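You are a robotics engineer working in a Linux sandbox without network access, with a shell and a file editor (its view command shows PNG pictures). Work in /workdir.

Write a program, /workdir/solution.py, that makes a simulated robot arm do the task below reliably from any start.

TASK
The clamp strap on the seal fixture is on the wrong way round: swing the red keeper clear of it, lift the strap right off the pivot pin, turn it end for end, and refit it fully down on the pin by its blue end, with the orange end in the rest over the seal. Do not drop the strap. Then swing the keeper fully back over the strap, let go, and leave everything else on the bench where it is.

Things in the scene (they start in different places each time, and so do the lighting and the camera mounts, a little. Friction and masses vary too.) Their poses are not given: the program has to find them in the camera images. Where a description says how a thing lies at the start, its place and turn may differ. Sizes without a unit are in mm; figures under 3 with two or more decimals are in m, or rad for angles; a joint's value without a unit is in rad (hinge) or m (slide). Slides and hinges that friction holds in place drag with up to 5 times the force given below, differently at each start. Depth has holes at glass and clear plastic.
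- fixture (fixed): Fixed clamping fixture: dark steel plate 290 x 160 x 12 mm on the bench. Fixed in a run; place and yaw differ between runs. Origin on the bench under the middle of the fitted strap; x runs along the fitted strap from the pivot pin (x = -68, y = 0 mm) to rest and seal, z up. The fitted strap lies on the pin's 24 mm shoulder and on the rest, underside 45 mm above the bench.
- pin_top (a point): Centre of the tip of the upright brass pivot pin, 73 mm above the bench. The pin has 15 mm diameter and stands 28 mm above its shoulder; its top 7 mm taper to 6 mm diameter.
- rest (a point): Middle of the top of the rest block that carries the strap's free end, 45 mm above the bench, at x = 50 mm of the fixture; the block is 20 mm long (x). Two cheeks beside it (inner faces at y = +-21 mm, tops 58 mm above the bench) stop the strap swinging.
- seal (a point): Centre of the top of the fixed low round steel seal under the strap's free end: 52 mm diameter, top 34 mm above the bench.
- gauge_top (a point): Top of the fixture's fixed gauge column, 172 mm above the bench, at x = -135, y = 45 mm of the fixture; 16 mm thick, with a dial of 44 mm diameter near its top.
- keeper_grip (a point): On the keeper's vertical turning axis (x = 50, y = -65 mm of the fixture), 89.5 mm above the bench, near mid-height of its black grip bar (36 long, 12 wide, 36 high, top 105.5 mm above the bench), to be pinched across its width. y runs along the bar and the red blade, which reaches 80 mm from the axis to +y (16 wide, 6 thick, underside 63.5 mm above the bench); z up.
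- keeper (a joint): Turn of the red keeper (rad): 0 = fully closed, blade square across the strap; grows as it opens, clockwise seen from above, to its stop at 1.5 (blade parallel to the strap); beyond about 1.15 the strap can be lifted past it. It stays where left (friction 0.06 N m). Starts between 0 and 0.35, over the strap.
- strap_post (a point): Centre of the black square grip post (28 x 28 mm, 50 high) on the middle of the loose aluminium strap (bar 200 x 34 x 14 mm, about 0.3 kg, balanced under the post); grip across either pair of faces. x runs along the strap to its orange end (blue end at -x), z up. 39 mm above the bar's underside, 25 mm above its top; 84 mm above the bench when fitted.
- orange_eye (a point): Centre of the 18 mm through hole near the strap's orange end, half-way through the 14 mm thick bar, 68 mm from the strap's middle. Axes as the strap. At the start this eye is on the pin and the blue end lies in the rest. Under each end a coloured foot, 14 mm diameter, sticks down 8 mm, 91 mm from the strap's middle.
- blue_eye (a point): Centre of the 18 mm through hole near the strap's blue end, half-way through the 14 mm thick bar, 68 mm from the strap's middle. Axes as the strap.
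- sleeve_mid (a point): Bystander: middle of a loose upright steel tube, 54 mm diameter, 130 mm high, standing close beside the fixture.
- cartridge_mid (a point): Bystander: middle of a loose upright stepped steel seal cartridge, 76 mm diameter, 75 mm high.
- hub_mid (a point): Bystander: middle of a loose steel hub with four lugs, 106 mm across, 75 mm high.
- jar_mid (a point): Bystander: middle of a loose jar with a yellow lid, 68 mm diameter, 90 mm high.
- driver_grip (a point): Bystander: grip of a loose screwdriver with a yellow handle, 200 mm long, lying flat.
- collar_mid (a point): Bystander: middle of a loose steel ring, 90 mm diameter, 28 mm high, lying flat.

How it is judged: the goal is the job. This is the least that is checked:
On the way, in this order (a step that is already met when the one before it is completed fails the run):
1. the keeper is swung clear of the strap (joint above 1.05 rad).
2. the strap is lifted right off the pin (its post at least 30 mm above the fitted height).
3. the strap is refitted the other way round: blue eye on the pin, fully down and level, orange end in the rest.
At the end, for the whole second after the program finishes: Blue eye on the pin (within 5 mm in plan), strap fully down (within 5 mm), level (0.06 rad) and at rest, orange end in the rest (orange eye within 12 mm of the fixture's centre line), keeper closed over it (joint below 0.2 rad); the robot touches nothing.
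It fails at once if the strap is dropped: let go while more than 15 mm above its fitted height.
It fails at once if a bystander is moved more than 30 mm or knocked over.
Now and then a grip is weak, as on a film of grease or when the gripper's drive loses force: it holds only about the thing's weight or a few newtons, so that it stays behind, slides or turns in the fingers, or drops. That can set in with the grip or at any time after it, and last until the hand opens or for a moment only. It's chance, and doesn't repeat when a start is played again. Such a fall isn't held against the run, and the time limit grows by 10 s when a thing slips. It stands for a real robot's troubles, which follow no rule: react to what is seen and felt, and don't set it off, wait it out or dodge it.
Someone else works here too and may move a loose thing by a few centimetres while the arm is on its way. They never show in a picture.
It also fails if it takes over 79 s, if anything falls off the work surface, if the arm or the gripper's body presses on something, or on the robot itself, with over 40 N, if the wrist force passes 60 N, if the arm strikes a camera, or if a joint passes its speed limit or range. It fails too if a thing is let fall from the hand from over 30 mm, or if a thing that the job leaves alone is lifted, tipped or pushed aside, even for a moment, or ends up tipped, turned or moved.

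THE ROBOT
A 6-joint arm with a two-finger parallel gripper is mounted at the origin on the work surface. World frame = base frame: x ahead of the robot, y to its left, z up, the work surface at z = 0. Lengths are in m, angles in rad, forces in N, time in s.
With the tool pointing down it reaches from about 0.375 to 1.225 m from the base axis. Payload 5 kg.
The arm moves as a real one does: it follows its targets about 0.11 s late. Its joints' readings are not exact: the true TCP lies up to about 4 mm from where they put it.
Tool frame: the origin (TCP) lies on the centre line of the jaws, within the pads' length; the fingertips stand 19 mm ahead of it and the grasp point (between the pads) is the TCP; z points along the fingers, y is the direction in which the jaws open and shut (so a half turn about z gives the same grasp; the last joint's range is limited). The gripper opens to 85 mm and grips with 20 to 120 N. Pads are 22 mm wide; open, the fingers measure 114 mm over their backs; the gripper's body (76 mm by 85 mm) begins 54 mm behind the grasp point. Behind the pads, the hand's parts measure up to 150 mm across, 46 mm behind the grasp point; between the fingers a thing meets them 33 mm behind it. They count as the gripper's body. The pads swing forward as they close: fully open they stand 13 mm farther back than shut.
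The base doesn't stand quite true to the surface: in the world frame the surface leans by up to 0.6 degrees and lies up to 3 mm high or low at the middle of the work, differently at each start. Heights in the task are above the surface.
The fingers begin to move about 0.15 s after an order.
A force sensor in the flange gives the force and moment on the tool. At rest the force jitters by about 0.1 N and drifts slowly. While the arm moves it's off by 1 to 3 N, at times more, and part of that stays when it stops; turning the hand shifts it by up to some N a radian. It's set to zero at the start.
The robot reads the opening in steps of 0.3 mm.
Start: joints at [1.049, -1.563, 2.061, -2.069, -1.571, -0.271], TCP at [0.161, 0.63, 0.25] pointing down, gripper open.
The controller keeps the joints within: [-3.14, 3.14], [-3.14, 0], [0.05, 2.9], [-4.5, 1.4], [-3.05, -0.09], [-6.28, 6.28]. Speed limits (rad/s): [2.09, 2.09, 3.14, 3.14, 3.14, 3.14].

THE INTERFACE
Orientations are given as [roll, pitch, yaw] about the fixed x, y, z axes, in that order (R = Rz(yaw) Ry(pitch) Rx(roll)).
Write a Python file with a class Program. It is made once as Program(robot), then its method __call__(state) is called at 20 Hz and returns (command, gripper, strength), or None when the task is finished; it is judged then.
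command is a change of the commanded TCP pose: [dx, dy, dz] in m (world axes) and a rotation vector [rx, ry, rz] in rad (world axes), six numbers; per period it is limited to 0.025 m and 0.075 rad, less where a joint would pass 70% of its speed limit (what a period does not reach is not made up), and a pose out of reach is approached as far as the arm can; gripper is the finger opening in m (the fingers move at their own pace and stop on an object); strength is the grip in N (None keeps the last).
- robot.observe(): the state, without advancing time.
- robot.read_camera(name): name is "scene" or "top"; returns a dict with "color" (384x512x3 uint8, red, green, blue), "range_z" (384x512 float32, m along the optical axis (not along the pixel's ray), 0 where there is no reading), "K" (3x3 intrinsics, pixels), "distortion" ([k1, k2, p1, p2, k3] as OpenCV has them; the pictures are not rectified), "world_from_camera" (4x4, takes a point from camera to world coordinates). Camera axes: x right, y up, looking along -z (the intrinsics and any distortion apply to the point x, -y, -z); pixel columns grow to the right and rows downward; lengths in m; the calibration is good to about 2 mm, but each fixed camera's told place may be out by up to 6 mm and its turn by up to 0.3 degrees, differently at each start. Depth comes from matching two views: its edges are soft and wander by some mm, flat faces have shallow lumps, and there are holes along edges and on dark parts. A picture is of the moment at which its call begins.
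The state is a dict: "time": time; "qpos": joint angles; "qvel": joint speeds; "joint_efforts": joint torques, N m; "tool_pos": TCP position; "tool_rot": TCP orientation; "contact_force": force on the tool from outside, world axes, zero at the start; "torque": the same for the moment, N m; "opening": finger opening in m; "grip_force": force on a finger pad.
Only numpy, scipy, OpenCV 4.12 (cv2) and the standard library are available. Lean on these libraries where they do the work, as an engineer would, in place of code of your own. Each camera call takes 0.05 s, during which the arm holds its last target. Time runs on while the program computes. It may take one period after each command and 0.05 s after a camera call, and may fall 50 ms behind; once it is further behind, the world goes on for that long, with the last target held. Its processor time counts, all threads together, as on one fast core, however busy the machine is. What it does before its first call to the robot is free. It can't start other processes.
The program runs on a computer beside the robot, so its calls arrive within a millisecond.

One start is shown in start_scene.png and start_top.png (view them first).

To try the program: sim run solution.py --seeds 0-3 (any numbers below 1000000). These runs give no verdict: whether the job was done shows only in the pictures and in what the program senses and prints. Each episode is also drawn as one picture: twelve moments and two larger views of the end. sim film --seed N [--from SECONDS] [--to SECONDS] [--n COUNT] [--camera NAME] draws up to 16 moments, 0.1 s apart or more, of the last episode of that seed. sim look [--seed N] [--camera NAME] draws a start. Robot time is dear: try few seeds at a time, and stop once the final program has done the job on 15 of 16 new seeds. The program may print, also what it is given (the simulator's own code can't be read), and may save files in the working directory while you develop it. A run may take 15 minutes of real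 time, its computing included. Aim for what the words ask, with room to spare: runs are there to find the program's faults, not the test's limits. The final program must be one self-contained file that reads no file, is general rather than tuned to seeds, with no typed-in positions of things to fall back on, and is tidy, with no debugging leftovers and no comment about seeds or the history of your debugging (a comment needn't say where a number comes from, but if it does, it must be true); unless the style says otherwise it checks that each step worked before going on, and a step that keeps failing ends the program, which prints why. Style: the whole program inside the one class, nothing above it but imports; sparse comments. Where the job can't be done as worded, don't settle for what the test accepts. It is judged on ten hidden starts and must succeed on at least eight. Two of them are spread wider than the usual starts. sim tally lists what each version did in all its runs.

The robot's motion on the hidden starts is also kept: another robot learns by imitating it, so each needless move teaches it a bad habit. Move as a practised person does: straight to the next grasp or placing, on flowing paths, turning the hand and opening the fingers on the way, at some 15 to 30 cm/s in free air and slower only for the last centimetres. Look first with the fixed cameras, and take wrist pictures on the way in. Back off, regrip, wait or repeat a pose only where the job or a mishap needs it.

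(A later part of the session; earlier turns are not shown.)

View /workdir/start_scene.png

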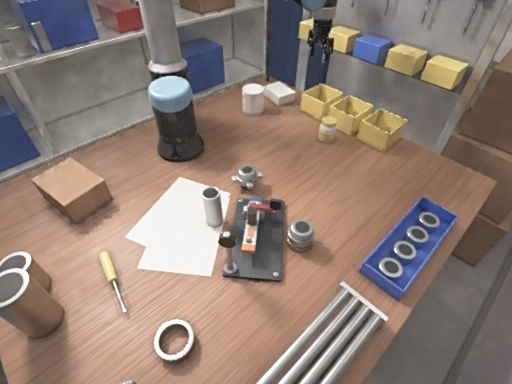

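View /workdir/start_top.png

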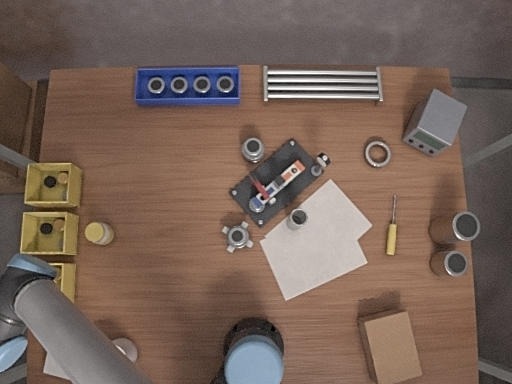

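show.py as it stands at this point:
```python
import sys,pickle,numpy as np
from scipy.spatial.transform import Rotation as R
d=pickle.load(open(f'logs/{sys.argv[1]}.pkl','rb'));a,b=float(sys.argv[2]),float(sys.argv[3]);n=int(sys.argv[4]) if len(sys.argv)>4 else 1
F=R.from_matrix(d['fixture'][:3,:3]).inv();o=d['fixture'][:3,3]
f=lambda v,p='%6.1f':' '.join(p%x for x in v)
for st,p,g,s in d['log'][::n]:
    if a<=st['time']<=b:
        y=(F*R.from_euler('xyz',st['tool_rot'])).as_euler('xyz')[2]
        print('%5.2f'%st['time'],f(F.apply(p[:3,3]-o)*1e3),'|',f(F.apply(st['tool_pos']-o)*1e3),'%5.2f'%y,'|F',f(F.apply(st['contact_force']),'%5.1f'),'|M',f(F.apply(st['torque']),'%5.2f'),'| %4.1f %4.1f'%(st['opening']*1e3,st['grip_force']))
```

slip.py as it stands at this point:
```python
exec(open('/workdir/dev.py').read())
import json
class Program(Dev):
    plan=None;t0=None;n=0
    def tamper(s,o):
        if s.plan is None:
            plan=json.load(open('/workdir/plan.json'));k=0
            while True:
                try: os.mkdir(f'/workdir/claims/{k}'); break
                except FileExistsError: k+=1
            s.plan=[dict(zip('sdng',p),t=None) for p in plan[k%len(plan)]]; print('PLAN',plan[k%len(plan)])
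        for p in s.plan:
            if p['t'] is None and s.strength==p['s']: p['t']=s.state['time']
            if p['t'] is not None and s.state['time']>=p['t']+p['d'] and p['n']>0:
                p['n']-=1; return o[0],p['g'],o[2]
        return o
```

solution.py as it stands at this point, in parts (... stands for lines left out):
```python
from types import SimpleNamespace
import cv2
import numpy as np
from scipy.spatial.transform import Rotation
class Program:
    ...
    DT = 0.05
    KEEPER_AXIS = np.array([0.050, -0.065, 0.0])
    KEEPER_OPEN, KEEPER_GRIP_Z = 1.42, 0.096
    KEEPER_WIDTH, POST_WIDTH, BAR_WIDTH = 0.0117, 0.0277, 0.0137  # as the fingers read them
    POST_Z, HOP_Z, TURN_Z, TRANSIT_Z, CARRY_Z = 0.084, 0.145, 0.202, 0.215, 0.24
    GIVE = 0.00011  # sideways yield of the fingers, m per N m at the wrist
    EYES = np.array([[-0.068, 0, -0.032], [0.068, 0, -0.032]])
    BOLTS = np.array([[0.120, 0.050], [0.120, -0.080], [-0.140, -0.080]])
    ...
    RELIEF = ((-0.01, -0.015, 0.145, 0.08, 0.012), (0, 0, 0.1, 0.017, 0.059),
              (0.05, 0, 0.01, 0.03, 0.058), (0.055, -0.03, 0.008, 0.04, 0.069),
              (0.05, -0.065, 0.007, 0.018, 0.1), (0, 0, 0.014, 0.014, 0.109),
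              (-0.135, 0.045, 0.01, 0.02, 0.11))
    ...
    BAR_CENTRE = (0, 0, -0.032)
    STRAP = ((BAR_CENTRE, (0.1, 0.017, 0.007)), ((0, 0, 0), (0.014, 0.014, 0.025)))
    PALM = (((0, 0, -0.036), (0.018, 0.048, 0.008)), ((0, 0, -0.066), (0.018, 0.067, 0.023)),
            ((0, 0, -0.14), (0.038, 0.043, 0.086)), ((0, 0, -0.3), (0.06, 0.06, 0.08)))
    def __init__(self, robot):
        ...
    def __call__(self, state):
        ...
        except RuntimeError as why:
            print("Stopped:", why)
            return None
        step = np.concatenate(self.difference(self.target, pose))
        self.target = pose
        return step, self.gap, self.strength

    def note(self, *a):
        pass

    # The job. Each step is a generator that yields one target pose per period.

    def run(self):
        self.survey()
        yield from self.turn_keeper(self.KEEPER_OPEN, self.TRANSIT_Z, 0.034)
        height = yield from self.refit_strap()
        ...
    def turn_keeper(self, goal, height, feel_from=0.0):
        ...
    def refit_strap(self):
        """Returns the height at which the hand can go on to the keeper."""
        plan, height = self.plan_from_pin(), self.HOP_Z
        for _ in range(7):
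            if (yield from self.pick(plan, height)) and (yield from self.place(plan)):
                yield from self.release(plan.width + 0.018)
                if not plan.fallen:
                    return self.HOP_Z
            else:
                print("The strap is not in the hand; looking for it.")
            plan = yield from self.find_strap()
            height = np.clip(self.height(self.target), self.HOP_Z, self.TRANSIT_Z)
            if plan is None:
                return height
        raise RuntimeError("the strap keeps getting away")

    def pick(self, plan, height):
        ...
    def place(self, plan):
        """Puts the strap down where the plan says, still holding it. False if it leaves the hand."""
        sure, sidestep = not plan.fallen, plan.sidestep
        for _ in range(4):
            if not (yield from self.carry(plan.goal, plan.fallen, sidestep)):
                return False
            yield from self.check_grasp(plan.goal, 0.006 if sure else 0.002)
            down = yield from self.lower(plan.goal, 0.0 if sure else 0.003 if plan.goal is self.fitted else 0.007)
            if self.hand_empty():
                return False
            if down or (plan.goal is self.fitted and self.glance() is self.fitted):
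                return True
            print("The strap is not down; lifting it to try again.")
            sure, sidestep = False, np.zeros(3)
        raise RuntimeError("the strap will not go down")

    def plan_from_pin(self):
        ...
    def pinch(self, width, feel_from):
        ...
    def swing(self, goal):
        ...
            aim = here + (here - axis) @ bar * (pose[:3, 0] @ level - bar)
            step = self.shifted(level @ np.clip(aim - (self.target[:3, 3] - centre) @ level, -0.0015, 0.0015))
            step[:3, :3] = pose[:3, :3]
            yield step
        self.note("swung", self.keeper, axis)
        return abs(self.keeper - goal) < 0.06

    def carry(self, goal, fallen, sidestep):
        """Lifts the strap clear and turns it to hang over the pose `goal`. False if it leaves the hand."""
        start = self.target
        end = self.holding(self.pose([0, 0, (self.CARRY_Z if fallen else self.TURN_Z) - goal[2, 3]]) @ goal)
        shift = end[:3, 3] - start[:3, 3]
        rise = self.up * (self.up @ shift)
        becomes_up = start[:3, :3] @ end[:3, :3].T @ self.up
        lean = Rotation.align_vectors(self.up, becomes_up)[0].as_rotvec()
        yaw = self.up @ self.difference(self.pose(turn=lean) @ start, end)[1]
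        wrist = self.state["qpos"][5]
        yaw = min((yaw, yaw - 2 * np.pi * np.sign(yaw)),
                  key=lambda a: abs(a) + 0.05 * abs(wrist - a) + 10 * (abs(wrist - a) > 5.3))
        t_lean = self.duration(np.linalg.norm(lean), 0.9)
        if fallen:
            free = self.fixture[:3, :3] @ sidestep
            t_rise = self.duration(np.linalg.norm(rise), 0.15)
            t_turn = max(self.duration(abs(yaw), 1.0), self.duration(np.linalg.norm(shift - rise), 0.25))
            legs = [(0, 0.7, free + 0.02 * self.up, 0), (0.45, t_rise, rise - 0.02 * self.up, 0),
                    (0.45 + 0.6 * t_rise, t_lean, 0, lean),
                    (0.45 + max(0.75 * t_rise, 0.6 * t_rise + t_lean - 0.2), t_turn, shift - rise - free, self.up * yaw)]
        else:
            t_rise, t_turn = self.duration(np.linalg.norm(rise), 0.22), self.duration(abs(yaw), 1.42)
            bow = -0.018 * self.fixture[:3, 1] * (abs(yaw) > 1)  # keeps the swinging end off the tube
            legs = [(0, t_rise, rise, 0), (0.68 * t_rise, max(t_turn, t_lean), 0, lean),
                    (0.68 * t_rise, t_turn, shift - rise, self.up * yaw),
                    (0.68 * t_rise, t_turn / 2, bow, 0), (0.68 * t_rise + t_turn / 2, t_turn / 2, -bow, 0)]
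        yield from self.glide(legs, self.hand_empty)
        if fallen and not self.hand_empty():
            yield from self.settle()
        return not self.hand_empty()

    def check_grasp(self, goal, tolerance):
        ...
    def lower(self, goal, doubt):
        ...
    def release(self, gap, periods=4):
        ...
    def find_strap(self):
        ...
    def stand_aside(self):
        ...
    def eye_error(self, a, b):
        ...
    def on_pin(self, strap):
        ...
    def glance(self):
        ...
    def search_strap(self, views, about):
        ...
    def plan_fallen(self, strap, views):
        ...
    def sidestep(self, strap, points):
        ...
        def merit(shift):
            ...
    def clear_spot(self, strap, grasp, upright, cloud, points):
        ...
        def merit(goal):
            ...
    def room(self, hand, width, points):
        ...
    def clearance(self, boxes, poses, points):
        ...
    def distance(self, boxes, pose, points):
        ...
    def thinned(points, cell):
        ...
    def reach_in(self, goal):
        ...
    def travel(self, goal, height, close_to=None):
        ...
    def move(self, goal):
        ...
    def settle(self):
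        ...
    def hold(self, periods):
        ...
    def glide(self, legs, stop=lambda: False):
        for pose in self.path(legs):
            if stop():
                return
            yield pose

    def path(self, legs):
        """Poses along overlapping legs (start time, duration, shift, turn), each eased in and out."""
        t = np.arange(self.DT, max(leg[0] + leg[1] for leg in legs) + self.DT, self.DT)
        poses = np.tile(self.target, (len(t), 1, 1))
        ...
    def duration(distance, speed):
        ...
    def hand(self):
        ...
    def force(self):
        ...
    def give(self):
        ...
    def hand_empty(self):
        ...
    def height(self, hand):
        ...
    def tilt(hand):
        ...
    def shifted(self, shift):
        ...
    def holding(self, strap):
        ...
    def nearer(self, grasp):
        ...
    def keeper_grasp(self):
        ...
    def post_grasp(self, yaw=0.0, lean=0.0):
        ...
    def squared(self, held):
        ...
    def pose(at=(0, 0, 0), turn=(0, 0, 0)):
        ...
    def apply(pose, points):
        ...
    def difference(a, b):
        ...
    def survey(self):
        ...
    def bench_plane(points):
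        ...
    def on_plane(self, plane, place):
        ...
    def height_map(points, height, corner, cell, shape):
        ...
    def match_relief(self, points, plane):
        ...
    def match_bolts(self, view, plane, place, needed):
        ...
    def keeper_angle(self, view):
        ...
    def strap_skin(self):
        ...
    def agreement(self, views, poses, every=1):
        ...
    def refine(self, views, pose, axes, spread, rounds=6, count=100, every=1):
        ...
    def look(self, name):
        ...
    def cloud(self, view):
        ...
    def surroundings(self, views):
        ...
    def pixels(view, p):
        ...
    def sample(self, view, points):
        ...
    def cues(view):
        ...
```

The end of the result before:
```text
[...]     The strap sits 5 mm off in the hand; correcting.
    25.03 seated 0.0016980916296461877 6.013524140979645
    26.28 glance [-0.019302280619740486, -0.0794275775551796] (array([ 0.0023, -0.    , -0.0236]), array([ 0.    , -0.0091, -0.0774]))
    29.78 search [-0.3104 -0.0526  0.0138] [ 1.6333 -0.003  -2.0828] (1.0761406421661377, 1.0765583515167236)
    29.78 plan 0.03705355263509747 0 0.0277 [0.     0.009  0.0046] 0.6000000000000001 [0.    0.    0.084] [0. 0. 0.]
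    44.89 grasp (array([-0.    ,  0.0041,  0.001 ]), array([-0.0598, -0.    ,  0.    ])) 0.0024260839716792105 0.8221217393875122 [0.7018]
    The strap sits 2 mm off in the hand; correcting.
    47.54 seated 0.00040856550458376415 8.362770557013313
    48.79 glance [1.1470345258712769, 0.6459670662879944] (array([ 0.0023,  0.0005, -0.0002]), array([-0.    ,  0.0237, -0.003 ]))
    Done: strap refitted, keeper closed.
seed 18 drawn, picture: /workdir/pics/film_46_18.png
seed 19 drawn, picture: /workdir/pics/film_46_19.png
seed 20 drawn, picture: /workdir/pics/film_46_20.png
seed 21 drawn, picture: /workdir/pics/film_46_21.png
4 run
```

```bash
cd /workdir; python3 show.py 04235_9255 36.4 38.0 1; python3 - <<'E'
import pickle,glob,numpy as np
for fn in sorted(glob.glob('logs/*_*.pkl')):
    d=pickle.load(open(fn,'rb'))
    if 'fixture' not in d: continue
    L=d['log'];ev=[]
    for i in range(8,len(L)):
        st=L[i][0]
        if all(l[2]==0 and l[3]==L[i][3] for l in L[i-8:i+1]) and L[i][3]>20 and 1<st['grip_force']<.7*L[i][3]: ev.append((round(st['time'],2),round(st['grip_force']),round(st['opening']*1e3,1)))
    if ev: print(fn,ev[:12])
E
```

```text
36.42 -254.1 -247.0   23.6 | -256.1 -245.9   25.0 -0.52 |F  -0.8  -0.6   0.3 |M  0.87  1.54  0.02 | 47.6  0.0
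36.47 -254.0 -247.0   23.6 | -255.3 -246.3   24.4 -0.52 |F  -1.0  -1.3   1.2 |M  0.87  1.55  0.02 | 47.6  0.0
36.52 -254.0 -247.0   23.5 | -254.7 -246.6   24.0 -0.52 |F  -1.2  -0.4   0.6 |M  0.87  1.55  0.01 | 47.6  0.0
36.57 -254.0 -247.0   23.5 | -254.3 -246.8   23.8 -0.52 |F  -0.9  -0.9   1.3 |M  0.87  1.55  0.01 | 47.6  0.0
36.62 -254.0 -247.0   23.5 | -254.1 -246.9   23.6 -0.52 |F  -1.5  -1.0   1.4 |M  0.87  1.55  0.02 | 47.6  0.0
36.67 -254.0 -247.0   23.5 | -254.1 -247.0   23.5 -0.52 |F  -1.0  -0.8   1.6 |M  0.86  1.55  0.02 | 47.6  0.0
36.72 -254.0 -247.0   23.5 | -254.0 -247.0   23.5 -0.52 |F  -1.1  -1.1   1.3 |M  0.86  1.55  0.02 | 47.6  0.0
36.77 -254.0 -247.0   23.5 | -254.0 -247.0   23.5 -0.52 |F  -1.2  -0.9   1.3 |M  0.87  1.54  0.02 | 41.9  0.0
36.82 -254.0 -247.0   23.5 | -254.0 -247.0   23.5 -0.52 |F  -1.2  -0.9   1.0 |M  0.86  1.55  0.02 | 34.5  0.0
36.87 -254.0 -247.0   23.6 | -254.0 -247.1   23.6 -0.52 |F  -0.7  -0.5   7.1 |M  0.61  0.71  0.49 | 27.7 27.0
36.92 -254.0 -247.0   23.9 | -254.0 -247.1   23.6 -0.52 |F  -1.7  -0.8   3.9 |M  0.66  1.08  0.05 | 27.2 62.5
36.97 -254.0 -247.0   24.7 | -254.0 -247.1   23.7 -0.52 |F  -0.9  -1.5   2.5 |M  0.70  1.22 -0.00 | 27.2 62.3
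37.02 -254.0 -247.0   26.1 | -254.0 -247.1   23.7 -0.52 |F  -1.2  -1.5  -0.9 |M  1.09  1.94 -0.03 | 27.2 62.1
37.07 -254.0 -247.0   28.2 | -254.0 -247.0   24.1 -0.52 |F  -1.3  -1.2  -1.0 |M  1.20  1.88 -0.01 | 27.2 61.5
37.12 -254.0 -247.0   30.7 | -254.0 -247.0   24.9 -0.52 |F  -1.0  -1.3  -0.2 |M  1.11  1.69 -0.00 | 27.7 25.8
37.17 -254.0 -247.0   33.5 | -254.0 -247.0   26.4 -0.52 |F  -0.3  -1.4  -0.5 |M  1.03  1.63  0.01 | 27.7 12.8
37.22 -254.0 -247.0   36.3 | -254.0 -247.0   28.3 -0.52 |F  -0.5  -0.7  -0.1 |M  1.06  1.60  0.07 | 27.7 11.5
37.27 -254.0 -247.0   38.9 | -254.0 -246.9   30.7 -0.52 |F  -0.6  -0.7   0.1 |M  1.08  1.63  0.12 | 27.7 10.4
37.32 -254.0 -247.0   41.0 | -254.0 -247.0   33.3 -0.52 |F  -0.1  -0.5   0.2 |M  1.06  1.61  0.15 | 27.7  9.0
37.37 -254.0 -247.0   43.2 | -254.0 -247.0   35.9 -0.52 |F   0.0  -0.3  -0.3 |M  1.02  1.57  0.16 | 27.7  7.5
37.42 -254.0 -247.0   46.0 | -254.0 -247.0   38.4 -0.52 |F  -0.6  -1.5  -0.2 |M  0.93  1.62  0.03 | 27.7  6.2
37.47 -254.0 -247.0   49.7 | -254.0 -247.0   40.8 -0.52 |F  -0.4  -1.2  -0.8 |M  0.97  1.66  0.05 | 27.7 10.0
37.52 -254.0 -247.0   54.6 | -254.0 -247.0   43.2 -0.52 |F  -0.2  -1.3  -0.8 |M  0.99  1.69  0.06 | 27.5 11.1
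37.57 -254.0 -247.0   60.7 | -254.0 -247.0   46.2 -0.52 |F   0.3  -1.2  -1.2 |M  1.02  1.71  0.10 | 27.2 11.2
37.62 -254.0 -247.0   67.4 | -254.0 -247.0   50.1 -0.52 |F  -0.6  -1.5  -1.1 |M  0.90  1.58  0.05 | 23.7  0.0
37.67 -254.0 -247.0   67.4 | -254.0 -247.0   54.9 -0.52 |F  -0.9  -1.1  -0.5 |M  0.89  1.60  0.01 | 15.8  0.0
37.72 -254.0 -247.0   67.4 | -254.0 -247.1   60.4 -0.52 |F  -1.5  -0.8   1.4 |M  0.78  1.41  0.01 |  7.6  0.0
37.77 -254.0 -247.0   67.4 | -254.0 -247.1   64.3 -0.52 |F  -1.5  -1.1   1.7 |M  0.78  1.42  0.01 |  0.8  0.0
37.82 -254.0 -247.0   67.4 | -254.0 -247.1   66.3 -0.52 |F  -1.0  -1.2   1.0 |M  0.82  1.46  0.02 |  0.0  0.0
37.87 -254.1 -247.0   67.5 | -254.0 -247.1   67.0 -0.52 |F  -0.9  -1.3   0.8 |M  0.85  1.51  0.02 |  6.0  0.0
37.92 -254.7 -246.6   67.9 | -254.0 -247.1   67.3 -0.52 |F  -0.5  -1.1   0.5 |M  0.84  1.53  0.01 | 13.3  0.0
37.97 -256.3 -245.8   69.0 | -254.1 -247.0   67.4 -0.52 |F  -0.6  -1.2   0.5 |M  0.86  1.53  0.00 | 20.9  0.0
logs/04235_9255.pkl [(37.27, 10, 27.7), (37.32, 9, 27.7), (37.37, 8, 27.7), (37.42, 6, 27.7), (37.47, 10, 27.7), (37.52, 11, 27.5), (37.57, 11, 27.2)]
logs/68486_8830.pkl [(35.94, 15, 27.7), (35.99, 13, 27.7), (36.04, 12, 27.7), (36.09, 10, 27.7), (36.14, 12, 27.7), (36.19, 15, 27.5), (36.24, 16, 27.2), (36.29, 15, 25.8)]
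logs/91570_8829.pkl [(17.07, 7, 12.0), (17.12, 7, 4.4), (17.17, 7, 0.3), (17.22, 9, 0.0), (17.27, 11, -0.0), (17.32, 11, -0.0), (17.37, 11, -0.0), (17.42, 11, -0.0), (17.47, 11, -0.0), (17.52, 11, -0.0), (27.18, 11, 12.0), (27.23, 10, 4.6)]
```

```bash
cd /workdir; python3 - <<'E'
import re
s=open('solution.py').read()
def sub(a,b):
    global s
    assert s.count(a)==1,(a,s.count(a));s=s.replace(a,b)
sub('''            if not (yield from self.carry(plan.goal, plan.fallen, sidestep)):
                return False
''','''            over_goal = yield from self.carry(plan.goal, plan.fallen, sidestep, may_abort=sure)
            if self.hand_empty():
                return False
            if not over_goal:
                print("The grip has gone weak; putting the strap back on the pin.")
                if (yield from self.lower(self.reversed, 0.0)) or self.hand_empty() or self.glance() is self.reversed:
                    return False
                sure = False
                continue
''')
sub('''still holding it. False if it leaves the hand."""''','''still holding it. False if it has to be picked up anew."""''')
sub('''    def carry(self, goal, fallen, sidestep):
        """Lifts the strap clear and turns it to hang over the pose `goal`. False if it leaves the hand."""''','''    def carry(self, goal, fallen, sidestep, may_abort):
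        """Lifts the strap clear and turns it to hang over the pose `goal`.

        Stops short, returning False, if the strap is lost or (`may_abort`) the grip fails before the turn.
        """''')
sub('''        yield from self.glide(legs, self.hand_empty)
        if fallen and not self.hand_empty():
            yield from self.settle()
        return not self.hand_empty()
''','''        for pose in self.path(legs):
            lifting = self.height(self.hand()) > self.height(start) + 0.001 and np.allclose(pose[:3, :3], start[:3, :3])
            if self.hand_empty() or (may_abort and lifting and self.state["grip_force"] < self.strength / 2):
                return False
            yield pose
        if fallen:
            yield from self.settle()
        return True
''')
sub('print("The strap is not in the hand; looking for it.")','print("The strap has to be picked up again; looking for it.")')
s=s.replace("    def note(self, *a):\n        pass\n\n","")
s=re.sub(r"^ *self\.note\(.*\n","",s,flags=re.M)
open('solution.py','w').write(s)
E
rm -rf claims/*; echo '[[[32,0.0,14,0.0274]],[[32,0.2,3,0.0274]]]' > plan.json
sim run slip.py --seeds 22-23; awk 'length>120' solution.py; cat solution.py
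```

```text
seed 22: ran (18.11 s, 0.11 s of it while the program computed)
  peaks (forces smoothed over 0.04 s; joint_speed as a share of its limit): {'wrist_N': 24.62, 'joint_speed': 0.46}
  printed:
    tag 35244_9449
    PLAN [[32, 0.0, 14, 0.0274]]
    Done: strap refitted, keeper closed.
seed 23: ran (18.09 s, 0.09 s of it while the program computed)
  peaks (forces smoothed over 0.04 s; joint_speed as a share of its limit): {'wrist_N': 21.16, 'joint_speed': 0.45}
  printed:
    tag 22751_9449
    PLAN [[32, 0.2, 3, 0.0274]]
    Done: strap refitted, keeper closed.
seed 22 drawn, picture: /workdir/pics/film_48_22.png
seed 23 drawn, picture: /workdir/pics/film_48_23.png
2 run
                    (0.45 + max(0.75 * t_rise, 0.6 * t_rise + t_lean - 0.2), t_turn, shift - rise - free, self.up * yaw)]
        poses = [self.pose([0, 0, up]) @ hand @ self.pose([0, 0, -back]) for back in (0, 0.06) for up in (0, 0.04, 0.08)]
            share = np.where(v < ramp, v - ramp / np.pi * np.sin(np.pi * v / ramp), 2 * v - ramp) / 2 / (duration - ramp)
from types import SimpleNamespace

import cv2
import numpy as np
from scipy.spatial.transform import Rotation


class Program:
    """Turns the clamp strap end for end: the cameras find the fixture, and touch on the keeper refines it.

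    Poses are 4x4 matrices. A strap pose is that of the post's centre in the fixture frame.
    """

    DT = 0.05
    KEEPER_AXIS = np.array([0.050, -0.065, 0.0])
    KEEPER_OPEN, KEEPER_GRIP_Z = 1.42, 0.096
    KEEPER_WIDTH, POST_WIDTH, BAR_WIDTH = 0.0117, 0.0277, 0.0137  # as the fingers read them
    POST_Z, HOP_Z, TURN_Z, TRANSIT_Z, CARRY_Z = 0.084, 0.145, 0.202, 0.215, 0.24
    GIVE = 0.00011  # sideways yield of the fingers, m per N m at the wrist
    EYES = np.array([[-0.068, 0, -0.032], [0.068, 0, -0.032]])
    BOLTS = np.array([[0.120, 0.050], [0.120, -0.080], [-0.140, -0.080]])
    # The fixture from above: centre x, y, half sizes x, y, height.
    RELIEF = ((-0.01, -0.015, 0.145, 0.08, 0.012), (0, 0, 0.1, 0.017, 0.059),
              (0.05, 0, 0.01, 0.03, 0.058), (0.055, -0.03, 0.008, 0.04, 0.069),
              (0.05, -0.065, 0.007, 0.018, 0.1), (0, 0, 0.014, 0.014, 0.109),
              (-0.135, 0.045, 0.01, 0.02, 0.11))
    # Boxes: centre, half sizes.
    BAR_CENTRE = (0, 0, -0.032)
    STRAP = ((BAR_CENTRE, (0.1, 0.017, 0.007)), ((0, 0, 0), (0.014, 0.014, 0.025)))
    PALM = (((0, 0, -0.036), (0.018, 0.048, 0.008)), ((0, 0, -0.066), (0.018, 0.067, 0.023)),
            ((0, 0, -0.14), (0.038, 0.043, 0.086)), ((0, 0, -0.3), (0.06, 0.06, 0.08)))

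    def __init__(self, robot):
        self.robot = robot
        self.rng = np.random.default_rng(0)
        self.rays, self.seen = {}, {}
        self.skin = self.strap_skin()
        self.fitted = self.pose([0, 0, self.POST_Z])
        self.reversed = self.pose([0, 0, self.POST_Z], [0, 0, np.pi])
        self.axis_normal, self.axis_sum = np.eye(2) * 0.002, np.zeros(2)
        self.gap, self.strength = 0.085, 20.0
        self.target = None
        self.script = self.run()

    def __call__(self, state):
        self.state = state
        if self.target is None:
            self.target = self.hand()
        try:
            pose = next(self.script)
        except StopIteration:
            return None
        except RuntimeError as why:
            print("Stopped:", why)
            return None
        step = np.concatenate(self.difference(self.target, pose))
        self.target = pose
        return step, self.gap, self.strength

    # The job. Each step is a generator that yields one target pose per period.

    def run(self):
        self.survey()
        yield from self.turn_keeper(self.KEEPER_OPEN, self.TRANSIT_Z, 0.034)
        height = yield from self.refit_strap()
        yield from self.turn_keeper(0.0, height)
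        yield from self.glide([(0, 0.6, self.up * 0.07, 0)])
        yield from self.hold(2)
        print("Done: strap refitted, keeper closed.")

    def turn_keeper(self, goal, height, feel_from=0.0):
        self.gap = 0.044
        yield from self.travel(self.keeper_grasp(), height, feel_from)
        for _ in range(4):
            if (yield from self.pinch(self.KEEPER_WIDTH, feel_from)) and (yield from self.swing(goal)):
                return
            print("The keeper is not held firmly; gripping it again.")
            yield from self.release(0.04, 6)
            yield from self.move(self.keeper_grasp())
            feel_from = 0.024
        raise RuntimeError("the keeper cannot be turned")

    def refit_strap(self):
        """Returns the height at which the hand can go on to the keeper."""
        plan, height = self.plan_from_pin(), self.HOP_Z
        for _ in range(7):
            if (yield from self.pick(plan, height)) and (yield from self.place(plan)):
                yield from self.release(plan.width + 0.018)
                if not plan.fallen:
                    return self.HOP_Z
            else:
                print("The strap has to be picked up again; looking for it.")
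            plan = yield from self.find_strap()
            height = np.clip(self.height(self.target), self.HOP_Z, self.TRANSIT_Z)
            if plan is None:
                return height
        raise RuntimeError("the strap keeps getting away")

    def pick(self, plan, height):
        self.width, self.gap = plan.width, plan.width + 0.02
        goal = self.nearer(self.fixture @ plan.strap @ plan.grasp)
        yield from self.reach_in(goal) if plan.fallen else self.travel(goal, height, 0.0)
        for _ in range(3):
            if (yield from self.pinch(plan.width, 0.0)):
                self.strength = 60.0 if plan.fallen else 32.0
                self.held = self.squared(np.linalg.inv(self.target) @ self.fixture @ plan.strap)
                return True
            if abs(self.state["opening"] - plan.width) > 0.003:
                break
            print("The grip on the strap is weak; gripping it again.")
            yield from self.release(plan.width + 0.012, 6)
        return False

    def place(self, plan):
        """Puts the strap down where the plan says, still holding it. False if it has to be picked up anew."""
        sure, sidestep = not plan.fallen, plan.sidestep
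        for _ in range(4):
            over_goal = yield from self.carry(plan.goal, plan.fallen, sidestep, may_abort=sure)
            if self.hand_empty():
                return False
            if not over_goal:
                print("The grip has gone weak; putting the strap back on the pin.")
                if (yield from self.lower(self.reversed, 0.0)) or self.hand_empty() or self.glance() is self.reversed:
                    return False
                sure = False
                continue
            yield from self.check_grasp(plan.goal, 0.006 if sure else 0.002)
            down = yield from self.lower(plan.goal, 0.0 if sure else 0.003 if plan.goal is self.fitted else 0.007)
            if self.hand_empty():
                return False
            if down or (plan.goal is self.fitted and self.glance() is self.fitted):
                return True
            print("The strap is not down; lifting it to try again.")
            sure, sidestep = False, np.zeros(3)
        raise RuntimeError("the strap will not go down")

    def plan_from_pin(self):
        return SimpleNamespace(strap=self.reversed, grasp=self.post_grasp(), width=self.POST_WIDTH,
                               goal=self.fitted, sidestep=np.zeros(3), fallen=False)

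    # Contact moves

    def pinch(self, width, feel_from):
        """Closes the fingers, slowly from the opening `feel_from` on, and centres the hand on what they meet."""
        self.strength, self.gap = 20.0, feel_from
        self.tare = np.array(self.state["torque"])
        jaw = self.target[:3, 1]
        middle, steady, before = jaw @ self.target[:3, 3], 0, 1.0
        for tick in range(35):
            self.gap = self.gap - 0.002 if self.gap > width else 0.0
            opening, grip, give = self.state["opening"], self.state["grip_force"], jaw @ self.give()
            if abs(give) > 0.00008:
                one_finger = grip < 2.5 * abs(give) / self.GIVE
                slack = max(opening - width, 0) * one_finger
                middle = jaw @ self.state["tool_pos"] + give + np.sign(give) * slack / 2
            if grip > 12 and abs(give) < 0.0003:
                self.gap = 0.0
                if abs(opening - width) < 0.002:
                    return True
                self.strength = 50.0  # squares up a thing that is held askew
            steady = steady + 1 if tick > 4 and not self.gap and abs(opening - before) < 0.0005 else 0
            if steady > 7:
                break
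            before = opening
            yield self.shifted(jaw * np.clip(middle - jaw @ self.target[:3, 3], -0.003, 0.003))
        return False

    def swing(self, goal):
        """Turns the pinched keeper and lets go. Its axis stays on the jaws' mid-plane, which locates the fixture."""
        self.strength = 50.0
        level = self.surveyed[:3, :2]
        centre = self.apply(self.surveyed, self.KEEPER_AXIS[None])[0]
        turn, first, start = self.keeper - goal, self.keeper, self.target
        path = self.path([(0, self.duration(abs(turn), 1.2), 0, self.up * turn)])
        for tick, pose in enumerate(path + path[-1:] * 4):
            hand = self.hand()
            bar, jaw = (level.T @ hand[:3, :2]).T
            here = (hand[:3, 3] + self.give() - centre) @ level
            self.axis_normal += np.outer(jaw, jaw)
            self.axis_sum += jaw * (jaw @ here)
            axis = np.linalg.solve(self.axis_normal, self.axis_sum)
            self.fixture = self.surveyed @ self.pose([*axis, 0])
            # A bar that lags behind the hand prises the fingers apart.
            lag = np.arctan(max(self.state["opening"] - self.KEEPER_WIDTH, 0) / 0.024)
            self.keeper = first - self.up @ self.difference(start, hand)[1] + lag * np.sign(turn)
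            if lag > 0.15:
                return False
            if abs(self.up @ (self.state["torque"] - self.tare)) > 1.3:
                if abs(self.keeper - goal) > 0.06:
                    raise RuntimeError("the keeper is blocked")
                yield from self.release(0.046)
                break
            if tick == len(path):
                self.gap = 0.046
            aim = here + (here - axis) @ bar * (pose[:3, 0] @ level - bar)
            step = self.shifted(level @ np.clip(aim - (self.target[:3, 3] - centre) @ level, -0.0015, 0.0015))
            step[:3, :3] = pose[:3, :3]
            yield step
        return abs(self.keeper - goal) < 0.06

    def carry(self, goal, fallen, sidestep, may_abort):
        """Lifts the strap clear and turns it to hang over the pose `goal`.

        Stops short, returning False, if the strap is lost or (`may_abort`) the grip fails before the turn.
        """
        start = self.target
        end = self.holding(self.pose([0, 0, (self.CARRY_Z if fallen else self.TURN_Z) - goal[2, 3]]) @ goal)
        shift = end[:3, 3] - start[:3, 3]
        rise = self.up * (self.up @ shift)
        becomes_up = start[:3, :3] @ end[:3, :3].T @ self.up
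        lean = Rotation.align_vectors(self.up, becomes_up)[0].as_rotvec()
        yaw = self.up @ self.difference(self.pose(turn=lean) @ start, end)[1]
        wrist = self.state["qpos"][5]
        yaw = min((yaw, yaw - 2 * np.pi * np.sign(yaw)),
                  key=lambda a: abs(a) + 0.05 * abs(wrist - a) + 10 * (abs(wrist - a) > 5.3))
        t_lean = self.duration(np.linalg.norm(lean), 0.9)
        if fallen:
            free = self.fixture[:3, :3] @ sidestep
            t_rise = self.duration(np.linalg.norm(rise), 0.15)
            t_turn = max(self.duration(abs(yaw), 1.0), self.duration(np.linalg.norm(shift - rise), 0.25))
            legs = [(0, 0.7, free + 0.02 * self.up, 0), (0.45, t_rise, rise - 0.02 * self.up, 0),
                    (0.45 + 0.6 * t_rise, t_lean, 0, lean),
                    (0.45 + max(0.75 * t_rise, 0.6 * t_rise + t_lean - 0.2), t_turn, shift - rise - free, self.up * yaw)]
        else:
            t_rise, t_turn = self.duration(np.linalg.norm(rise), 0.22), self.duration(abs(yaw), 1.42)
            bow = -0.018 * self.fixture[:3, 1] * (abs(yaw) > 1)  # keeps the swinging end off the tube
            legs = [(0, t_rise, rise, 0), (0.68 * t_rise, max(t_turn, t_lean), 0, lean),
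                    (0.68 * t_rise, t_turn, shift - rise, self.up * yaw),
                    (0.68 * t_rise, t_turn / 2, bow, 0), (0.68 * t_rise + t_turn / 2, t_turn / 2, -bow, 0)]
        for pose in self.path(legs):
            lifting = self.height(self.hand()) > self.height(start) + 0.001 and np.allclose(pose[:3, :3], start[:3, :3])
            if self.hand_empty() or (may_abort and lifting and self.state["grip_force"] < self.strength / 2):
                return False
            yield pose
        if fallen:
            yield from self.settle()
        return True

    def check_grasp(self, goal, tolerance):
        """Sees whether the strap has slid or turned between the pads, and makes up for it."""
        yield self.target
        hand = np.linalg.inv(self.fixture) @ self.hand()
        views, expected = [self.look("scene")], hand @ self.held
        slide, twist = np.mgrid[-0.005:0.04:0.005, -0.5:0.51:0.125].reshape(2, -1, 1)
        guesses = hand @ self.pose(slide * [0, 0, 1], twist * [0, 1, 0]) @ self.held
        seen = guesses[self.agreement(views, guesses, 2).argmax()]
        seen, score = self.refine(views, seen, hand, [0.004, 0, 0.004, 0, 0.07, 0], 5, 70)
        error = self.eye_error(seen, expected)
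        if error > tolerance and score > max(0.3, self.agreement(views, expected[None])[0] + 15 * tolerance):
            print(f"The strap sits {error * 1000:.0f} mm off in the hand; correcting.")
            self.held = np.linalg.inv(hand) @ seen
            yield from self.move(self.holding(self.pose([0, 0, seen[2, 3] - goal[2, 3]]) @ goal))

    def lower(self, goal, doubt):
        """Lowers the strap, giving way to the pin's taper. True if it comes to bear at about the goal's height."""
        seat = self.holding(goal)[:3, 3]
        free, speed, pressed = [self.force()], 0.0, 0
        while not self.hand_empty() and pressed < 20:
            aimed, height = self.up @ (self.target[:3, 3] - seat), self.up @ (self.state["tool_pos"] - seat)
            force = self.force() - np.median(free, axis=0)
            push = self.up @ force
            side = force - self.up * push
            if height < -0.006 - doubt:
                break
            arrived = height < 0.004 + 2 * doubt
            if push > (9 if height > 0.04 else 3.5 if arrived else 5.5) or np.linalg.norm(side) > 10:
                on_taper = np.linalg.norm(side) > 0.4 * push
                yield self.shifted(self.up * (height - aimed) + on_taper * np.clip(side * 0.00006, -0.0005, 0.0005))
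                if arrived:
                    return True
< truncated lines 289-545 >
...[:, :3, :3]
        return list(poses)

    @staticmethod
    def duration(distance, speed):
        cruise = distance / speed
        return cruise + 0.35 if cruise > 0.35 else max(np.sqrt(1.4 * cruise), 0.1)

    # The hand and what it feels

    def hand(self):
        return self.pose(self.state["tool_pos"], Rotation.from_euler("xyz", self.state["tool_rot"]).as_rotvec())

    def force(self):
        return np.array(self.state["contact_force"])

    def give(self):
        """The shift of the hand that would relieve the side load on the fingers."""
        return self.GIVE * np.cross(self.state["torque"] - self.tare, self.target[:3, 2])

    def hand_empty(self):
        return self.state["opening"] < self.width - 0.006

    def height(self, hand):
        return self.up @ (hand[:3, 3] - self.fixture[:3, 3])

    @staticmethod
    def tilt(hand):
        return np.arccos(np.clip(-hand[2, 2], -1, 1))

    def shifted(self, shift):
        return self.pose(shift) @ self.target

    def holding(self, strap):
        return self.fixture @ strap @ np.linalg.inv(self.held)

    def nearer(self, grasp):
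        """Of a grasp and its half turn, the one that the wrist reaches with less turning."""
        swung = np.arctan2(*grasp[1::-1, 3]) - np.arctan2(*self.target[1::-1, 3])
        neutral = self.pose(turn=[0, 0, swung / 2]) @ self.target
        return min((grasp, grasp @ self.pose(turn=[0, 0, np.pi])),
                   key=lambda pose: np.linalg.norm(self.difference(neutral, pose)[1]))

    def keeper_grasp(self):
        grip = self.pose(self.KEEPER_AXIS + [0, 0, self.KEEPER_GRIP_Z], [0, 0, np.pi / 2 - self.keeper])
        return self.nearer(self.fixture @ grip @ self.pose(turn=[np.pi, 0, 0]))

    def post_grasp(self, yaw=0.0, lean=0.0):
        return self.pose([0, 0, 0.005], [0, 0, yaw]) @ self.pose(turn=[0, lean, 0]) @ self.pose(turn=[np.pi, 0, 0])

    def squared(self, held):
        """The strap's pose in the hand once the pads have centred it and pressed its faces flat."""
        face = held[:3, np.argmax(abs(held[1, :3]))]
        held = self.pose(turn=np.cross(face, [0, np.sign(face[1]), 0])) @ held
        held[1, 3] = 0 if self.width == self.POST_WIDTH else -held[1, :3] @ self.BAR_CENTRE
        return held

    @staticmethod
    def pose(at=(0, 0, 0), turn=(0, 0, 0)):
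        at, turn = np.broadcast_arrays(np.array(at, float), np.array(turn, float))
        matrix = np.tile(np.eye(4), at.shape[:-1] + (1, 1))
        matrix[..., :3, :3], matrix[..., :3, 3] = Rotation.from_rotvec(turn.copy()).as_matrix(), at
        return matrix

    @staticmethod
    def apply(pose, points):
        return points @ np.swapaxes(pose[..., :3, :3], -1, -2) + pose[..., None, :3, 3]

    @staticmethod
    def difference(a, b):
        return b[:3, 3] - a[:3, 3], Rotation.from_matrix(b[:3, :3] @ a[:3, :3].T).as_rotvec()

    # Finding the fixture

    def survey(self):
        """Finds the fixture in each camera's own picture of the world; their mean is the first estimate."""
        top, scene = self.look("top"), self.look("scene")
        clouds = [self.cloud(view)[view["range_z"] > 0] for view in (top, scene)]
        planes = [self.bench_plane(cloud) for cloud in clouds]
        rough = self.match_relief(clouds[0], planes[0])
        place = self.match_bolts(top, planes[0], rough, 2)
        if place is None:
            place = self.match_bolts(scene, planes[1], rough, 2)
        if place is None:
            raise RuntimeError("the fixture's bolt heads cannot be made out")
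        found = [self.match_bolts(view, plane, place, 1) for view, plane in zip((top, scene), planes)]
        from_top, from_scene = (place if own is None else own for own in found)
        self.seen = {"top": self.on_plane(planes[0], from_top), "scene": self.on_plane(planes[1], from_scene)}
        self.surveyed = self.on_plane(np.mean(planes, axis=0), (from_top + from_scene) / 2)
        self.surveyed[2, 3] *= 0.6  # the bench is known to lie near z = 0
        self.fixture, self.up = self.surveyed, self.surveyed[:3, 2]
        self.keeper = self.keeper_angle(top)
        if self.keeper is None:
            self.keeper = self.keeper_angle(scene)
        if self.keeper is None:
            raise RuntimeError("the keeper cannot be seen")

    @staticmethod
    def bench_plane(points):
        p = points[::7]
        p = p[(abs(p[:, 2]) < 0.03) & (abs(p[:, 0] - 0.55) < 0.33) & (abs(p[:, 1]) < 0.5)]
        terms, keep = np.c_[p[:, :2], np.ones(len(p))], np.ones(len(p), bool)
        for band in (0.01, 0.006, 0.005, 0.005):
            plane = np.linalg.lstsq(terms[keep], p[keep, 2], rcond=None)[0]
            keep = abs(terms @ plane - p[:, 2]) < band
        return plane

    def on_plane(self, plane, place):
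        x, y, yaw = place
        return self.pose([x, y, plane @ [x, y, 1]], [plane[1], -plane[0], 0]) @ self.pose(turn=[0, 0, yaw])

    @staticmethod
    def height_map(points, height, corner, cell, shape):
        """Mean height in each cell of a grid, and which cells hold any points."""
        ij = np.floor((points[:, :2] - corner) / cell).astype(int)
        keep = ((ij >= 0) & (ij < shape)).all(1)
        index = np.ravel_multi_index(ij[keep].T, shape)
        total, count = (np.bincount(index, w, np.prod(shape)).reshape(shape) for w in (height[keep], None))
        return np.float32(total / np.maximum(count, 1)), count > 0

    def match_relief(self, points, plane):
        """Rough x, y and yaw, from correlating the fixture's relief with a height map of the bench."""
        cell, corner, shape = 0.01, np.array([0.1, -0.7]), (100, 140)
        height = np.clip(points[:, 2] - points[:, :2] @ plane[:2] - plane[2], 0, 0.11)
        relief = self.height_map(points, height, corner, cell, shape)[0]
        X, Y = (np.mgrid[:111, :111] - 55) * cell / 3
        best = (-1,)
        for yaw in np.arange(60) * np.pi / 30:
            x, y = X * np.cos(yaw) + Y * np.sin(yaw), Y * np.cos(yaw) - X * np.sin(yaw)
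            model = np.zeros(X.shape, np.float32)
            for cx, cy, hx, hy, z in self.RELIEF:
                model[(abs(x - cx) <= hx) & (abs(y - cy) <= hy)] = z
            model = cv2.blur(model, (5, 5))[1::3, 1::3]
            mask = np.float32(model > 0.002)
            model = (model - model[mask > 0].mean()) * mask
            spread = cv2.filter2D(relief ** 2, -1, mask) - cv2.filter2D(relief, -1, mask) ** 2 / mask.sum()
            score = cv2.filter2D(relief, -1, model / np.linalg.norm(model)) / np.sqrt(np.maximum(spread, 0) + 0.012)
            at = np.unravel_index(score.argmax(), shape)
            best = max(best, (score[at], *(corner + (np.array(at) + 0.5) * cell), yaw))
        if best[0] < 0.65:
            raise RuntimeError("the fixture is nowhere to be seen")
        return np.array(best[1:])

    def match_bolts(self, view, plane, place, needed):
        """Refines x, y and yaw on the plate's bright bolt heads; None if too few are seen."""
        frame = self.on_plane(plane, place)
        grid = np.moveaxis(np.mgrid[-35:36, -35:36, 16:17][..., 0], 0, -1) * 0.001
        radius = np.hypot(*np.mgrid[-12:13, -12:13])
        head = cv2.GaussianBlur(np.float32(radius < 7), (0, 0), 1.5)
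        heads = []
        for bolt in self.BOLTS:
            patch = self.apply(frame, grid + [*bolt, 0])
            score = np.nan_to_num(cv2.matchTemplate(self.sample(view, patch).min(2), head, cv2.TM_CCOEFF_NORMED,
                                                    mask=np.float32(radius < 12.5)))
            peak = np.maximum(score - score.max() + 0.08, 0)
            i, j = np.unravel_index(score.argmax(), score.shape)
            peak[np.hypot(*(np.indices(score.shape).T - [i, j]).T) > 4] = 0
            at = (patch[12:-12, 12:-12, :2] * peak[..., None]).sum((0, 1)) / peak.sum()
            heads.append((score.max(), complex(*bolt), complex(*at)))
        heads = sorted((h for h in heads if h[0] > 0.75), key=lambda h: -h[0])
        while len(heads) >= needed:
            _, model, found = np.array(heads).T
            a, b = (model - model.mean()) * np.exp(1j * place[2]), found - found.mean()
            turn = np.angle(np.vdot(a, b))
            if abs(a * np.exp(1j * turn) - b).max() < 0.002:
                origin = found.mean() - model.mean() * np.exp(1j * (place[2] + turn))
                return np.array([origin.real, origin.imag, place[2] + turn])
            heads.pop()
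        return None

    def keeper_angle(self, view):
        """The turn at which the blade's outline covers the most red; None if there is none."""
        angles = np.arange(0, 1.51, 0.01)
        blade = np.mgrid[-0.008:0.0081:0.002, 0.026:0.078:0.002, 0.0695:0.07].reshape(3, -1).T
        turned = self.seen[view["name"]] @ self.pose(self.KEEPER_AXIS, np.outer(angles, [0, 0, -1]))
        r, g, b = np.moveaxis(self.sample(view, self.apply(turned, blade)), -1, 0)
        red = np.maximum(r - g - 2 * np.maximum(g - b, 0), 0).mean(1)
        return angles[red.argmax()] if red.max() > 10 else None

    # Seeing the strap

    def strap_skin(self):
        """Points on the strap's faces, their normals, tint (blue -1, orange 1) and shade (dark -1, bright 1)."""
        points, normals = [], []
        for (centre, half), pitch in zip(self.STRAP, (0.0056, 0.009)):
            counts = np.round(2 * np.array(half) / pitch)
            ticks = [((np.arange(n) + 0.5) * 2 / n - 1) * h for n, h in zip(counts, half)]
            for normal in np.vstack([np.eye(3), -np.eye(3)]):
                axes = [[n * h] if n else t for n, h, t in zip(normal, half, ticks)]
                face = np.stack(np.meshgrid(*axes), -1).reshape(-1, 3) + centre
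                face = face[(abs(face[:, :2]).max(1) > 0.014) | (abs(face[:, 2] + 0.025) > 1e-4)]
                points.append(face)
                normals.append(np.tile(normal, (len(face), 1)))
        points, normals = np.vstack(points), np.vstack(normals)
        x, y, z = abs(points[:, 0]), abs(points[:, 1]), points[:, 2]
        painted = (x > 0.081) | ((normals[:, 2] > 0) & (abs(x - 0.039) < 0.015) & (y < 0.009))
        dark = (z > -0.0249) | (np.hypot(x - 0.068, y) < 0.009)
        bright = ~dark & ~painted & (normals[:, 2] > 0)
        order = self.rng.permutation(len(points))
        return [np.float32(a[order]) for a in (points, normals, painted * np.sign(points[:, 0]), bright * 1.0 - dark)]

    def agreement(self, views, poses, every=1):
        """How well each strap pose explains the depth and the colours in the views, without entering bench or plate."""
        points, normals, tint, shade = (a[::every] for a in self.skin)
        total = weights = 0
        for view in views:
            to_camera = np.float32(np.linalg.inv(view["world_from_camera"]) @ self.seen[view["name"]] @ poses)
            p = self.apply(to_camera, points)
            eye = -np.einsum("nij,ni->nj", to_camera[:, :3, :3], to_camera[:, :3, 3])
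            weight = np.maximum(eye @ normals.T, 0) / np.linalg.norm(eye, axis=1)[:, None]
            uv = self.pixels(view, p)
            depth = cv2.remap(view["range_z"], uv, None, cv2.INTER_NEAREST)
            cue = cv2.remap(self.cues(view), uv, None, cv2.INTER_LINEAR)
            behind = (depth + p[..., 2] - 0.0025) / 0.007  # soft edges make the narrow bar read a little far
            near = 1 / (1 + behind ** 2)
            colour = 0.5 + 0.5 * abs(tint) - 1.2 * abs(cue[..., 0] - tint) + 0.5 * shade * cue[..., 1]
            score = np.where(behind > 0, 1.5 * near - 0.5, near) + colour / (1 + (behind / 2) ** 2)
            total += (weight * np.where(depth > 0, score, 0.6 * colour)).sum(1)
            weights += weight.sum(1)
        placed = self.apply(np.float32(poses), self.skin[0][:80])
        cx, cy, hx, hy, plate = self.RELIEF[0]
        floor = plate * ((abs(placed[..., 0] - cx) < hx - 0.005) & (abs(placed[..., 1] - cy) < hy - 0.005))
        return total / weights + 30 * np.minimum((placed[..., 2] - floor).min(1) + 0.002, 0)

    def refine(self, views, pose, axes, spread, rounds=6, count=100, every=1):
        """Cross-entropy search about a strap pose, with shifts and turns in the frame `axes`."""
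        rest, mean, cov = np.linalg.inv(axes) @ pose, np.zeros(6), np.diag(np.square(spread))
        for _ in range(rounds):
            trials = np.vstack([mean, self.rng.multivariate_normal(mean, cov, count, check_valid="ignore")])
            scores = self.agreement(views, axes @ self.pose(trials[:, :3], trials[:, 3:]) @ rest, every)
            elite = trials[np.argsort(scores)[-count // 7:]]
            mean, cov = elite.mean(0), 0.15 * cov + np.cov(elite.T)
        best = axes @ self.pose(mean[:3], mean[3:]) @ rest
        return best, self.agreement(views, best[None])[0]

    # Cameras

    def look(self, name):
        return {**self.robot.read_camera(name), "name": name}

    def cloud(self, view):
        name, depth = view["name"], view["range_z"]
        if name not in self.rays:
            grid = np.float32(np.indices(depth.shape)[::-1].reshape(2, -1).T)
            n = cv2.undistortPoints(grid[:, None], view["K"], view["distortion"]).reshape(*depth.shape, 2)
            self.rays[name] = np.dstack([n[..., 0], -n[..., 1], -np.ones(depth.shape)])
        return self.apply(view["world_from_camera"], self.rays[name] * depth[..., None])

    def surroundings(self, views):
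        """All points seen, in the fixture frame, and which of them belong to small blue spots."""
        points, blue = [], []
        for view in views:
            valid = view["range_z"] > 0
            _, labels, stats, _ = cv2.connectedComponentsWithStats(np.uint8(self.cues(view)[..., 0] < -0.45))
            points.append(self.apply(np.linalg.inv(self.seen[view["name"]]), self.cloud(view)[valid]))
            area = stats[labels[valid], cv2.CC_STAT_AREA]
            blue.append((area > 3) & (area < 300))
        return np.vstack(points), np.concatenate(blue)

    @staticmethod
    def pixels(view, p):
        n = p[..., :2] / p[..., 2:] * np.float32([-1, 1])
        n = n * (1 + float(view["distortion"][0]) * (n[..., :1] ** 2 + n[..., 1:] ** 2))
        K = np.float32(view["K"])
        return np.float32(n * K.diagonal()[:2] + K[:2, 2])

    def sample(self, view, points):
        uv = self.pixels(view, self.apply(np.linalg.inv(view["world_from_camera"]), points))
        return np.float32(cv2.remap(view["color"], uv, None, cv2.INTER_CUBIC))

    @staticmethod
    def cues(view):
        """Per pixel: tint (blue -1, orange 1) and shade against the neighbourhood (dark -1, bright 1)."""
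        if "cues" not in view:
            r, g, b = cv2.split(np.float32(view["color"]))
            grey = (r + g + b) / 3 + 20
            warmth = (r - b) / grey - 0.06
            tint = np.clip(np.maximum(warmth / 0.55, 0) + np.minimum(warmth / 0.35, 0), -1, 1)
            view["cues"] = cv2.merge([tint, np.clip((grey / cv2.blur(grey, (9, 9)) - 1) / 0.25, -1, 1)])
        return view["cues"]
```

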